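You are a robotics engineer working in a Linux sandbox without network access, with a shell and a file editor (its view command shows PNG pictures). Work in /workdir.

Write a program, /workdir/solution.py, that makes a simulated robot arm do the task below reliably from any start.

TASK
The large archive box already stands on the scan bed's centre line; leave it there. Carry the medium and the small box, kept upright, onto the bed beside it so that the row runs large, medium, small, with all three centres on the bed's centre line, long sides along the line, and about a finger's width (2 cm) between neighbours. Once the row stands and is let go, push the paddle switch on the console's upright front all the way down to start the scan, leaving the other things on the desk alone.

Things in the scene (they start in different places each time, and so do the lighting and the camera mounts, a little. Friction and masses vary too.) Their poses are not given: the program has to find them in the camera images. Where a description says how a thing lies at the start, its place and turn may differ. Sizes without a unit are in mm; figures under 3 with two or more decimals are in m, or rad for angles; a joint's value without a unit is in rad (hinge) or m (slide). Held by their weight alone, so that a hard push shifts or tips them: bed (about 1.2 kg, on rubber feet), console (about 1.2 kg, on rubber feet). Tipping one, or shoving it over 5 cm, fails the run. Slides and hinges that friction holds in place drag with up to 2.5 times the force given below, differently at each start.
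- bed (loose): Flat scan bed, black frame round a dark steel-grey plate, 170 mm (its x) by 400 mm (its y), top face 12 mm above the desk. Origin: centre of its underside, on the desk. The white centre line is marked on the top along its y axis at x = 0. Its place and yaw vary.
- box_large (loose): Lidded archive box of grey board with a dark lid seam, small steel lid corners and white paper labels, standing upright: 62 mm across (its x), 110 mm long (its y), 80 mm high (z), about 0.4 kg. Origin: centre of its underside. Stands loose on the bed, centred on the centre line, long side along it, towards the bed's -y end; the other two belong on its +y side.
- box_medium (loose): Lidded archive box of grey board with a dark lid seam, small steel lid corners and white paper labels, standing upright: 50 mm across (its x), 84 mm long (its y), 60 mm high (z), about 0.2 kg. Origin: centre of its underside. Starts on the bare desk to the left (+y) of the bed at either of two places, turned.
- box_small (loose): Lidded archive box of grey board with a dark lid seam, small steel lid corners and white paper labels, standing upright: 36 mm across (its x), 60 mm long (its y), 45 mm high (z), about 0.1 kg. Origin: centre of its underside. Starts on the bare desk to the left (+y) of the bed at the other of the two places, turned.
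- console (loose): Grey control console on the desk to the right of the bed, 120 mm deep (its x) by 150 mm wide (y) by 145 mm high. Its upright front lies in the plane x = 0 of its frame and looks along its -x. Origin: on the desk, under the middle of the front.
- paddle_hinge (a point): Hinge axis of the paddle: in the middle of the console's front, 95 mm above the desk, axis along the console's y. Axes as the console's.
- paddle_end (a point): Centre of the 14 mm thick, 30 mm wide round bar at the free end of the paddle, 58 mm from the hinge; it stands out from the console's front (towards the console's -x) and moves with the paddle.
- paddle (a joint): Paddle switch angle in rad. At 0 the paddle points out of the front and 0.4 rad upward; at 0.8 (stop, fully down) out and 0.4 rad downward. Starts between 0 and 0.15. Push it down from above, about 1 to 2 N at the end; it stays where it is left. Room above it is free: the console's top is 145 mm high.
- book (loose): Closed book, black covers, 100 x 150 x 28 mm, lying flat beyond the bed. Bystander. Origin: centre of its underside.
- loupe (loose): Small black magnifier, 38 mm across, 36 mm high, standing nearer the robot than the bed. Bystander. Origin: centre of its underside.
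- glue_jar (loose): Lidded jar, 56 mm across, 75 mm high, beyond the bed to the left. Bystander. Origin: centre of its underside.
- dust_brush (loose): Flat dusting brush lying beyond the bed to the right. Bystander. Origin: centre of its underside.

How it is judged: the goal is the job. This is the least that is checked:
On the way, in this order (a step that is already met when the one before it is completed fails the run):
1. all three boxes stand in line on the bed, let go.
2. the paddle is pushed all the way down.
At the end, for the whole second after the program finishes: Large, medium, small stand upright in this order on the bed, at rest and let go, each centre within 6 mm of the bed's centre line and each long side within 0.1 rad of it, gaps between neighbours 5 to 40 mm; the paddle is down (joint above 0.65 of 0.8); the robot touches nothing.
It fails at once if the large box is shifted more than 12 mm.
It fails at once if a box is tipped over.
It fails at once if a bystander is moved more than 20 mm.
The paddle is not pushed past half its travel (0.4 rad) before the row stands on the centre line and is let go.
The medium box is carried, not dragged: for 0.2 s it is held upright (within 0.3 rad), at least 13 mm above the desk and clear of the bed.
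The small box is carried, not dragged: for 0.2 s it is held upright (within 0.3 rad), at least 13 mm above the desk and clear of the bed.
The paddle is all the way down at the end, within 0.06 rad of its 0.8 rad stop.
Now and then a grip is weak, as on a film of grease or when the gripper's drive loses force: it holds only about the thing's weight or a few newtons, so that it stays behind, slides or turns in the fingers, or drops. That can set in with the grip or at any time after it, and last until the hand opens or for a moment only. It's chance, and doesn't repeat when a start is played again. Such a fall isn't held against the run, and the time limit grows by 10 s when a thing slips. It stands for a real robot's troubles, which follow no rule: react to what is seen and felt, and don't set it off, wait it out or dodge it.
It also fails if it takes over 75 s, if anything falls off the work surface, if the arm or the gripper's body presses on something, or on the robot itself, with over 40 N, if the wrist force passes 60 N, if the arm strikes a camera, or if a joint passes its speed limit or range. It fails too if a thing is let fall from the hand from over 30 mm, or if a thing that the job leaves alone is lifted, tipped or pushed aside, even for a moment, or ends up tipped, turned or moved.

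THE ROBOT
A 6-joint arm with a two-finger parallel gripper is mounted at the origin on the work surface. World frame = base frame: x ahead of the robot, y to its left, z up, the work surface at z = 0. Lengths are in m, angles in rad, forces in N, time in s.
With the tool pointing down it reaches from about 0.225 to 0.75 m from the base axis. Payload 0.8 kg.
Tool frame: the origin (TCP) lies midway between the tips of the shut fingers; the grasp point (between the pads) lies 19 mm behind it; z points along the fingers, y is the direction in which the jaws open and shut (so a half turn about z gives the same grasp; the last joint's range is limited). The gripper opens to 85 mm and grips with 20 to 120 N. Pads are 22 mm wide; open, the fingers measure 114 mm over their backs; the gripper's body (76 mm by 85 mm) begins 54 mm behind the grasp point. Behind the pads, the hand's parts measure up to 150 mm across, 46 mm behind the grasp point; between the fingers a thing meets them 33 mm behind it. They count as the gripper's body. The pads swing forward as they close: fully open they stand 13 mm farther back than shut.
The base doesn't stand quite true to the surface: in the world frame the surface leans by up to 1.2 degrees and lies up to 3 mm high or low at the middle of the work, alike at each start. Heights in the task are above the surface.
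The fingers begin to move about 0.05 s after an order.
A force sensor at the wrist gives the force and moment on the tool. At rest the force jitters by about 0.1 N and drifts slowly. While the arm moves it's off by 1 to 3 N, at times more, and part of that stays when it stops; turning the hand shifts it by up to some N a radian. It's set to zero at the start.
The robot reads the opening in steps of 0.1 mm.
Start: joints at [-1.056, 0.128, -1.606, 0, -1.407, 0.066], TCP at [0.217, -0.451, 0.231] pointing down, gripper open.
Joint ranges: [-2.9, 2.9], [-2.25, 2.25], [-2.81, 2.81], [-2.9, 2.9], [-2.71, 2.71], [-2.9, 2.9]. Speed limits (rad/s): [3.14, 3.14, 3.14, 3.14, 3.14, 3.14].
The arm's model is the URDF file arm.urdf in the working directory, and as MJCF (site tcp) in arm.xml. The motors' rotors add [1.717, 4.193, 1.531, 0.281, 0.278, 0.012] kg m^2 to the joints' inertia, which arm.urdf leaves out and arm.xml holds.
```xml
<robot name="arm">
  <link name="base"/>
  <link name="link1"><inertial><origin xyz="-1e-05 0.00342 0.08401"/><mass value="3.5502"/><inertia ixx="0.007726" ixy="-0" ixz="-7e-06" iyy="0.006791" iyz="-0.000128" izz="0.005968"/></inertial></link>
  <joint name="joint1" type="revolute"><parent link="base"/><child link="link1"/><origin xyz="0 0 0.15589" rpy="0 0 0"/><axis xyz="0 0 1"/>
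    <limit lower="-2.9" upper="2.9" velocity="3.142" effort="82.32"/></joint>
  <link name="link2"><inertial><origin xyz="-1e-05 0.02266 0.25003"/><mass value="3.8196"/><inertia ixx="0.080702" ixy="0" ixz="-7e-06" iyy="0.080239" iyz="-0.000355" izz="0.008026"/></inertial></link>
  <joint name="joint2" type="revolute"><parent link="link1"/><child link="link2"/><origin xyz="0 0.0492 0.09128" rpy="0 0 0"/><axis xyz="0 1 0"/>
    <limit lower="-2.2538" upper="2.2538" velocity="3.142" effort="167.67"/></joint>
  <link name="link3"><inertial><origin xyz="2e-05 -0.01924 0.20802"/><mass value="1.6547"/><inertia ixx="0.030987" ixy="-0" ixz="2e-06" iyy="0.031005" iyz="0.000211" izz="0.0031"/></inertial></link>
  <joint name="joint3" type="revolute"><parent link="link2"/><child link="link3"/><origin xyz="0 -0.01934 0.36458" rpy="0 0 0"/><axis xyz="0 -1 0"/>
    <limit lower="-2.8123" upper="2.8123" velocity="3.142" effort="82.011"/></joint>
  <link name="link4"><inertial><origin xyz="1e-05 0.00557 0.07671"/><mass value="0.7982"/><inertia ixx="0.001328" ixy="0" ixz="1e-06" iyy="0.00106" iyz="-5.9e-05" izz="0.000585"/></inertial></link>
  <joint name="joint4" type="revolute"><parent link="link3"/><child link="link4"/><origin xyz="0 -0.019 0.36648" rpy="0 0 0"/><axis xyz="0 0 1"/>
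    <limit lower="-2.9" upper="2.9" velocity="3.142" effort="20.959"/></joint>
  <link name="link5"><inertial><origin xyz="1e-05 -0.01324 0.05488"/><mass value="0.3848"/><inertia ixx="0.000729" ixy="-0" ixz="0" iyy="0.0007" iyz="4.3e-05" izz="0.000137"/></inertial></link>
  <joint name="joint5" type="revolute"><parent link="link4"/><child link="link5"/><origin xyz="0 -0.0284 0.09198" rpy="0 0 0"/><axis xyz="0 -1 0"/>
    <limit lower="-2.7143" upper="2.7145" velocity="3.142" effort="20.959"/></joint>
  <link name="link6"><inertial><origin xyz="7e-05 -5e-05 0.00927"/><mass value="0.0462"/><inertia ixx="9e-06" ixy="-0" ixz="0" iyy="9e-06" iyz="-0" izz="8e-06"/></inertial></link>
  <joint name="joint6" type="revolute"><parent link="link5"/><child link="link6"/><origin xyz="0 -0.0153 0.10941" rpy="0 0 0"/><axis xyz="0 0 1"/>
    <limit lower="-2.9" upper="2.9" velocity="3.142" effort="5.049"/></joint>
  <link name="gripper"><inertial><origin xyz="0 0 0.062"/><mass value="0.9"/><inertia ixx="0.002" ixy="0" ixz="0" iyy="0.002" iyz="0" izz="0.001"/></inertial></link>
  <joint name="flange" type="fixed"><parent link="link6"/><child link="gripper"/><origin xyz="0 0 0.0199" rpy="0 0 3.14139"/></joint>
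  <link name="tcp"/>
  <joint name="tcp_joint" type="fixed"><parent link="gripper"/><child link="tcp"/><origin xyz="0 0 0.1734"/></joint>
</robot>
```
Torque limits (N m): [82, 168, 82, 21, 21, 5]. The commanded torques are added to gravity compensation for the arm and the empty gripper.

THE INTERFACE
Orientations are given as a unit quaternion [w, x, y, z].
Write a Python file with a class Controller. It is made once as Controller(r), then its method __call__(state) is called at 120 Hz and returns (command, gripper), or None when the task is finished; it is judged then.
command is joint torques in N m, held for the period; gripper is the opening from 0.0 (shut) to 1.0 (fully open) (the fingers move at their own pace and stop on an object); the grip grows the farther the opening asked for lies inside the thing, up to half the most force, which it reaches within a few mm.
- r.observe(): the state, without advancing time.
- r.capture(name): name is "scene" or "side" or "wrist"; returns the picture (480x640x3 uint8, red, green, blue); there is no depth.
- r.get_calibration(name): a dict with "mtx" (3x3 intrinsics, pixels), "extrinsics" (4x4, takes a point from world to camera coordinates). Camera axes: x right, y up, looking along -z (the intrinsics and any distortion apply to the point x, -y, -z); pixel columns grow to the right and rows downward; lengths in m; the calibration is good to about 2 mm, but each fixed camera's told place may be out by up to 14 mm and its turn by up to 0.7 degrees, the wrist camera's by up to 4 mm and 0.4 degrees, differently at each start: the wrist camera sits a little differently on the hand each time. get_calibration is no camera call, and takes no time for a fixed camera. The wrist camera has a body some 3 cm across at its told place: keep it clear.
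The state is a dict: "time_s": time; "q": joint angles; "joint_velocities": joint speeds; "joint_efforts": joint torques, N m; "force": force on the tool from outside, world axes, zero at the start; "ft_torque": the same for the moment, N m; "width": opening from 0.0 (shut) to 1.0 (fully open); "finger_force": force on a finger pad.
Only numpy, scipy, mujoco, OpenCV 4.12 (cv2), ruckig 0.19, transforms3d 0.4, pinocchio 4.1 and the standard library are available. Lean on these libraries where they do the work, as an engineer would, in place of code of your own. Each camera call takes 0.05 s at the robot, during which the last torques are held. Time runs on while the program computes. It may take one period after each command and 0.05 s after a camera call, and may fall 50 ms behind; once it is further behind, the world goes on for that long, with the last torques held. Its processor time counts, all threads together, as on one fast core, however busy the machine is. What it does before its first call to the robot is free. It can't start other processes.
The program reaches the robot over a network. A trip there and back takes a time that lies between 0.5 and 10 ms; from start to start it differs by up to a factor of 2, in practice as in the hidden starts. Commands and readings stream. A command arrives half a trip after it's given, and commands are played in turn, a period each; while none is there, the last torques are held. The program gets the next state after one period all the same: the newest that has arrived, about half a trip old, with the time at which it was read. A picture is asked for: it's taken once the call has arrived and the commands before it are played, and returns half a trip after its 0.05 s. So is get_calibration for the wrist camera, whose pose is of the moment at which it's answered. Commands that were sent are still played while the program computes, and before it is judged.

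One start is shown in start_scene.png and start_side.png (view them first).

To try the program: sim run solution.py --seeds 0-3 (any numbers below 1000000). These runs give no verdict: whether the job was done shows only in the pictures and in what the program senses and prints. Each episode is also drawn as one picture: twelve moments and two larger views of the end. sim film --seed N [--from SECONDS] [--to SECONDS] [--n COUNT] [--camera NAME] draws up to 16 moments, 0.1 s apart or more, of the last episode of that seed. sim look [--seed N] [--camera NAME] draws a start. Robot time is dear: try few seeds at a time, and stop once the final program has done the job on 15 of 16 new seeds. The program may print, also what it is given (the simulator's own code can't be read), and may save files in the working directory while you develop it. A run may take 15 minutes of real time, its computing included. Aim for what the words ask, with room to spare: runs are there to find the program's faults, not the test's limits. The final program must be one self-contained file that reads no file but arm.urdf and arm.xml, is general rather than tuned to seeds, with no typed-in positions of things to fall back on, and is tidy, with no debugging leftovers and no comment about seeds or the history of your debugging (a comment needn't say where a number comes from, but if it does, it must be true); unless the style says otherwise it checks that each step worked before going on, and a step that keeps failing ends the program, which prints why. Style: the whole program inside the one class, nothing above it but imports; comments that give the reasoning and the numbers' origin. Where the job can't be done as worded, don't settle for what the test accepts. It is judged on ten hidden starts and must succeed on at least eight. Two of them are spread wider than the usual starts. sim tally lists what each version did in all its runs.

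View /workdir/start_scene.png

View /workdir/start_side.png

```bash
cd /workdir; ls -la; cat arm.xml; sim --help; nproc; python -V
```

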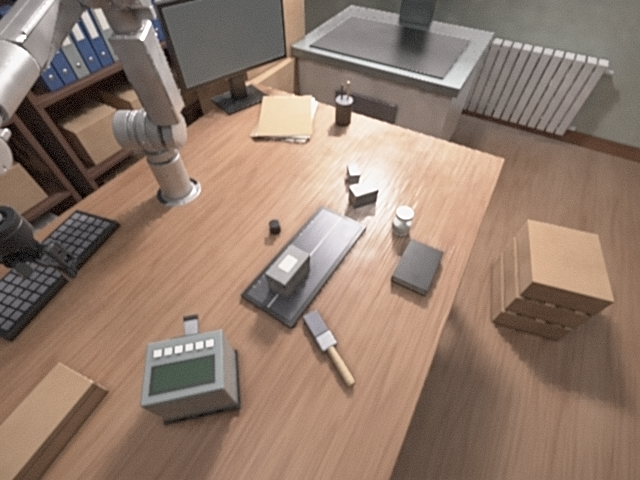

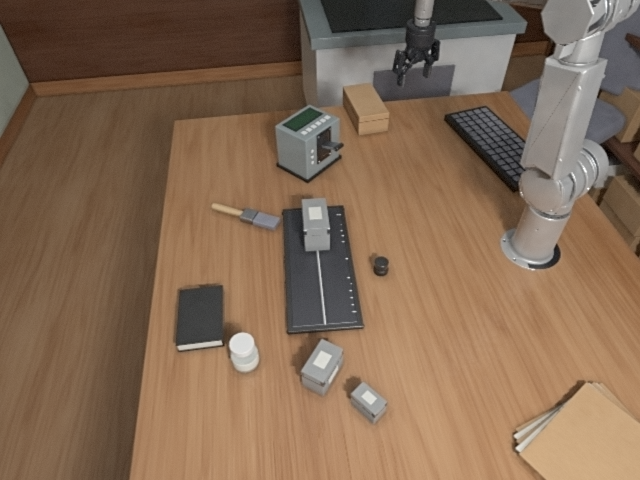

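```text
total 868
drwxr-xr-x  3 agent agent   4096 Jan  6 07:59 .
drwxr-xr-x 23 root  root    4096 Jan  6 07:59 ..
-rw-r--r--  1 agent agent   3029 Jan  1  1970 arm.urdf
-rw-r--r--  1 agent agent   2066 Jan  1  1970 arm.xml
drwxr-xr-x  2 agent agent   4096 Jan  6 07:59 pics
-rw-r--r--  1 agent agent 475387 Jan  1  1970 start_scene.png
-rw-r--r--  1 agent agent 386494 Jan  1  1970 start_side.png
<mujoco model="arm">
  <compiler angle="radian" eulerseq="XYZ"/>
  <worldbody>
    <body name="link1" pos="0 0 0.15589" euler="0 0 0">
      <joint name="joint1" axis="0 0 1" range="-2.9 2.9" armature="1.72"/>
      <inertial pos="-1e-05 0.00342 0.08401" mass="3.5502" fullinertia="0.007726 0.006791 0.005968 -0 -7e-06 -0.000128"/>
      <body name="link2" pos="0 0.0492 0.09128" euler="0 0 0">
        <joint name="joint2" axis="0 1 0" range="-2.2538 2.2538" armature="4.19"/>
        <inertial pos="-1e-05 0.02266 0.25003" mass="3.8196" fullinertia="0.080702 0.080239 0.008026 0 -7e-06 -0.000355"/>
        <body name="link3" pos="0 -0.01934 0.36458" euler="0 0 0">
          <joint name="joint3" axis="0 -1 0" range="-2.8123 2.8123" armature="1.53"/>
          <inertial pos="2e-05 -0.01924 0.20802" mass="1.6547" fullinertia="0.030987 0.031005 0.0031 -0 2e-06 0.000211"/>
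          <body name="link4" pos="0 -0.019 0.36648" euler="0 0 0">
            <joint name="joint4" axis="0 0 1" range="-2.9 2.9" armature="0.281"/>
            <inertial pos="1e-05 0.00557 0.07671" mass="0.7982" fullinertia="0.001328 0.00106 0.000585 0 1e-06 -5.9e-05"/>
            <body name="link5" pos="0 -0.0284 0.09198" euler="0 0 0">
              <joint name="joint5" axis="0 -1 0" range="-2.7143 2.7145" armature="0.278"/>
              <inertial pos="1e-05 -0.01324 0.05488" mass="0.3848" fullinertia="0.000729 0.0007 0.000137 -0 0 4.3e-05"/>
              <body name="link6" pos="0 -0.0153 0.10941" euler="0 0 0">
                <joint name="joint6" axis="0 0 1" range="-2.9 2.9" armature="0.0121"/>
                <inertial pos="7e-05 -5e-05 0.00927" mass="0.0462" fullinertia="9e-06 9e-06 8e-06 -0 0 -0"/>
                <body name="gripper" pos="0 0 0.0199" euler="0 0 3.14139">
                  <inertial pos="0 0 0.062" mass="0.9" diaginertia="0.002 0.002 0.001"/>
                  <site name="tcp" pos="0 0 0.1734"/>
                </body>
              </body>
            </body>
          </body>
        </body>
      </body>
    </body>
  </worldbody>
</mujoco>usage: sim [-h] {run,look,film,tally} ...

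positional arguments:
  {run,look,film,tally}

options:
  -h, --help            show this help message and exit
4
Python 3.13.15
```

```bash
cd /workdir; sim run --help; sim look --help; sim film --help; sim tally; ls pics; sim look --seed 1 --camera wrist; sim look --seed 1 --camera side; sim look --seed 1 --camera scene; python -c "import matplotlib; print(matplotlib.__version__)"; pip list 2>/dev/null
```

```text
usage: sim run [-h] [--seeds SEEDS] [--film] program

positional arguments:
  program

options:
  -h, --help     show this help message and exit
  --seeds SEEDS
  --film
usage: sim look [-h] [--seed SEED] [--camera CAMERA]

options:
  -h, --help       show this help message and exit
  --seed SEED
  --camera CAMERA
usage: sim film [-h] [--seed SEED] [--from START] [--to STOP] [--n N]
                [--camera CAMERA]

options:
  -h, --help       show this help message and exit
  --seed SEED
  --from START
  --to STOP
  --n N
  --camera CAMERA
no runs yet
picture: /workdir/pics/look_1.png
picture: /workdir/pics/look_2.png
picture: /workdir/pics/look_3.png
Traceback (most recent call last):
  File "<string>", line 1, in <module>
    import matplotlib; print(matplotlib.__version__)
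    ^^^^^^^^^^^^^^^^^
ModuleNotFoundError: No module named 'matplotlib'
```

View /workdir/pics/look_1.png

View /workdir/pics/look_2.png

View /workdir/pics/look_3.png

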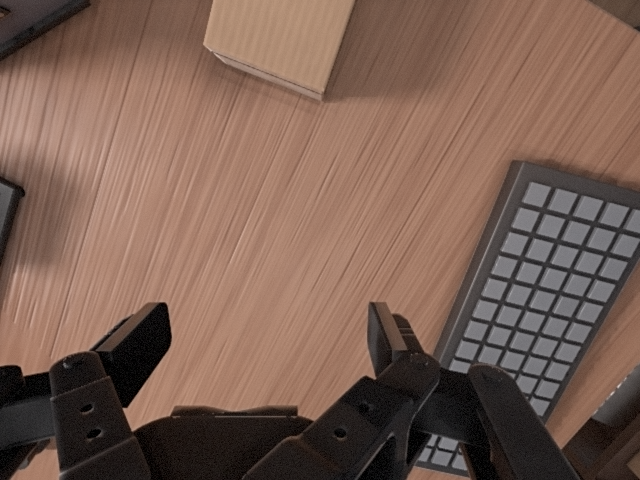

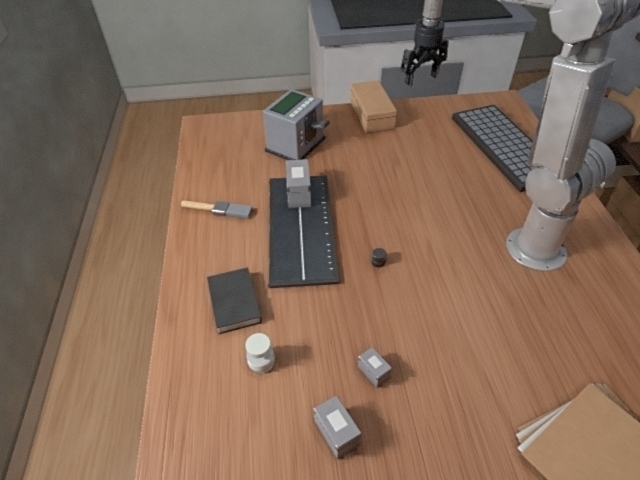

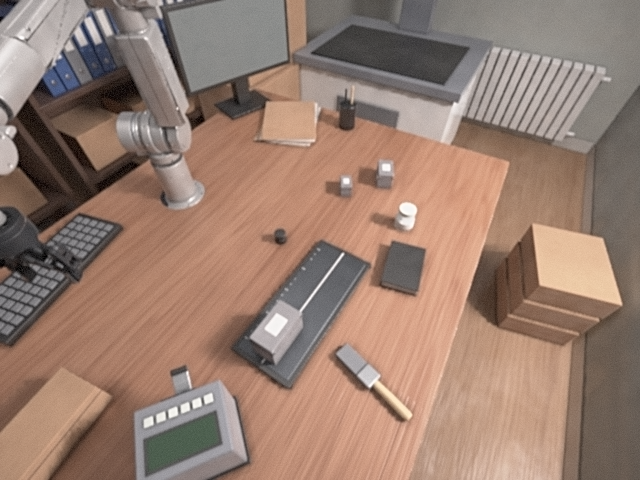

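```bash
cd /workdir; mkdir -p dev data; cat > dev/probe.py <<'E'
import numpy as np, pickle
class Controller:
    def __init__(s,r):
        s.r=r; np.set_printoptions(precision=4,suppress=True,linewidth=150)
        print(r.observe())
        d={}
        for n in ('scene','side','wrist'):
            c=r.get_calibration(n); print(n,c); print(np.linalg.inv(c['extrinsics']))
        s.k=0
    def __call__(s,st):
        s.k+=1
        if s.k<6: print(st)
        if s.k>10: return None
        return np.zeros(6),1.0
E
sim run dev/probe.py --seeds 0
for i in 2 3 4 5 6 7 8 9 10 11 12 13; do sim look --seed $i --camera side; done; ls pics
```

```text
seed 0: ran (1.38 s)
  peaks (forces smoothed over 0.04 s; joint_speed as a share of its limit): {'wrist_N': 0.02, 'joint_speed': 0.0}
  printed:
    {'time_s': 0.0, 'q': array([-1.0563,  0.1286, -1.6073,  0.0001, -1.407 ,  0.0659]), 'joint_velocities': array([ 0.0003, -0.0002, -0.0007, -0.0003, -0.0006, -0.    ]), 'joint_efforts': array([  0.2807, -15.6643,  12.6801,  -0.4885,  -0.0164,   0.0035]), 'force': array([0., 0., 0.]), 'ft_torque': array([-0.    , -0.0005,  0.0003]), 'finger_force': 0.0, 'width': 0.9998360655737705}
    scene {'mtx': array([[331.7868,   0.    , 319.5191],
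           [  0.    , 331.7868, 239.0383],
           [  0.    ,   0.    ,   1.    ]]), 'extrinsics': array([[ 0.8641,  0.503 , -0.0172, -0.4625],
           [-0.3903,  0.6914,  0.608 ,  0.1657],
           [ 0.3177, -0.5187,  0.7937, -1.1659],
           [ 0.    ,  0.    ,  0.    ,  1.    ]])}
    [[ 0.8641 -0.3903  0.3177  0.8348]
     [ 0.503   0.6914 -0.5187 -0.4867]
     [-0.0172  0.608   0.7937  0.8167]
     [ 0.      0.      0.      1.    ]]
    side {'mtx': array([[487.8551,   0.    , 318.2436],
           [  0.    , 487.8551, 238.6618],
           [  0.    ,   0.    ,   1.    ]]), 'extrinsics': array([[-0.9962,  0.0814,  0.0326,  0.5571],
           [-0.0359, -0.7182,  0.6949, -0.0602],
           [ 0.0799,  0.6911,  0.7183, -1.2297],
           [ 0.    ,  0.    ,  0.    ,  1.    ]])}
    [[-0.9962 -0.0359  0.0799  0.651 ]
     [ 0.0814 -0.7182  0.6911  0.7613]
     [ 0.0326  0.6949  0.7183  0.907 ]
     [ 0.      0.      0.      1.    ]]
    wrist {'mtx': array([[333.5986,   0.    , 314.5992],
           [  0.    , 333.5986, 241.6672],
           [  0.    ,   0.    ,   1.    ]]), 'extrinsics': array([[-0.9016, -0.4327,  0.0001, -0.0154],
           [ 0.4149, -0.8646, -0.2834, -0.4426],
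           [ 0.1228, -0.2555,  0.959 , -0.5194],
           [ 0.    ,  0.    ,  0.    ,  1.    ]])}
    [[-0.9016  0.4149  0.1228  0.2335]
     [-0.4327 -0.8646 -0.2555 -0.522 ]
     [ 0.0001 -0.2834  0.959   0.3726]
     [ 0.      0.      0.      1.    ]]
    {'time_s': 0.0, 'q': array([-1.0563,  0.1286, -1.6073,  0.0001, -1.407 ,  0.0659]), 'joint_velocities': array([ 0.0003, -0.0002, -0.0007, -0.0003, -0.0006, -0.    ]), 'joint_efforts': array([  0.2807, -15.6643,  12.6801,  -0.4885,  -0.0164,   0.0035]), 'force': array([0., 0., 0.]), 'ft_torque': array([-0.    , -0.0005,  0.0003]), 'finger_force': 0.0, 'width': 0.9998360655737705}
    {'time_s': 0.0083, 'q': array([-1.0563,  0.1286, -1.6073,  0.0001, -1.407 ,  0.0659]), 'joint_velocities': array([-0.0004, -0.    , -0.    ,  0.0002, -0.0005, -0.0005]), 'joint_efforts': array([  0.2698, -15.6712,  12.6338,  -0.4686,  -0.0345,   0.0046]), 'force': array([-0.2924, -0.0279,  0.0724]), 'ft_torque': array([-0.0002,  0.0004, -0.0027]), 'finger_force': 0.0, 'width': 0.9998360655737705}
    {'time_s': 0.0167, 'q': array([-1.0563,  0.1286, -1.6073,  0.0001, -1.407 ,  0.0659]), 'joint_velocities': array([-0.0003, -0.0003,  0.0004, -0.0001,  0.0002, -0.001 ]), 'joint_efforts': array([  0.2686, -15.663 ,  12.6334,  -0.4843,  -0.0034,  -0.0005]), 'force': array([ 0.1481,  0.0591, -0.002 ]), 'ft_torque': array([ 0.0011, -0.0019,  0.007 ]), 'finger_force': 0.0, 'width': 0.9998360655737705}
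    {'time_s': 0.025, 'q': array([-1.0563,  0.1286, -1.6073,  0.0001, -1.407 ,  0.0659]), 'joint_velocities': array([-0.0003, -0.    , -0.0001, -0.0001,  0.0001, -0.0002]), 'joint_efforts': array([  0.2765, -15.6734,  12.6356,  -0.4765,  -0.0204,   0.0013]), 'force': array([ 0.0677, -0.068 ,  0.0225]), 'ft_torque': array([-0.0005,  0.0004,  0.0082]), 'finger_force': 0.0, 'width': 0.9998360655737705}
    {'time_s': 0.0333, 'q': array([-1.0563,  0.1286, -1.6073,  0.0001, -1.407 ,  0.0659]), 'joint_velocities': array([ 0.0007, -0.0005, -0.    , -0.0002,  0.0002,  0.0004]), 'joint_efforts': array([  0.261 , -15.6738,  12.6318,  -0.4874,  -0.0117,  -0.001 ]), 'force': array([ 0.3051,  0.1149, -0.0755]), 'ft_torque': array([-0.0069, -0.0041, -0.0099]), 'finger_force': 0.0, 'width': 0.9998360655737705}
seed 0 drawn, picture: /workdir/pics/film_1_0.png
1 run
picture: /workdir/pics/look_4.png
picture: /workdir/pics/look_5.png
picture: /workdir/pics/look_6.png
picture: /workdir/pics/look_7.png
picture: /workdir/pics/look_8.png
picture: /workdir/pics/look_9.png
picture: /workdir/pics/look_10.png
picture: /workdir/pics/look_11.png
picture: /workdir/pics/look_12.png
picture: /workdir/pics/look_13.png
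picture: /workdir/pics/look_14.png
picture: /workdir/pics/look_15.png
film_1_0.png
look_1.png
look_10.png
look_11.png
look_12.png
look_13.png
look_14.png
look_15.png
look_2.png
look_3.png
look_4.png
look_5.png
look_6.png
look_7.png
look_8.png
look_9.png
```

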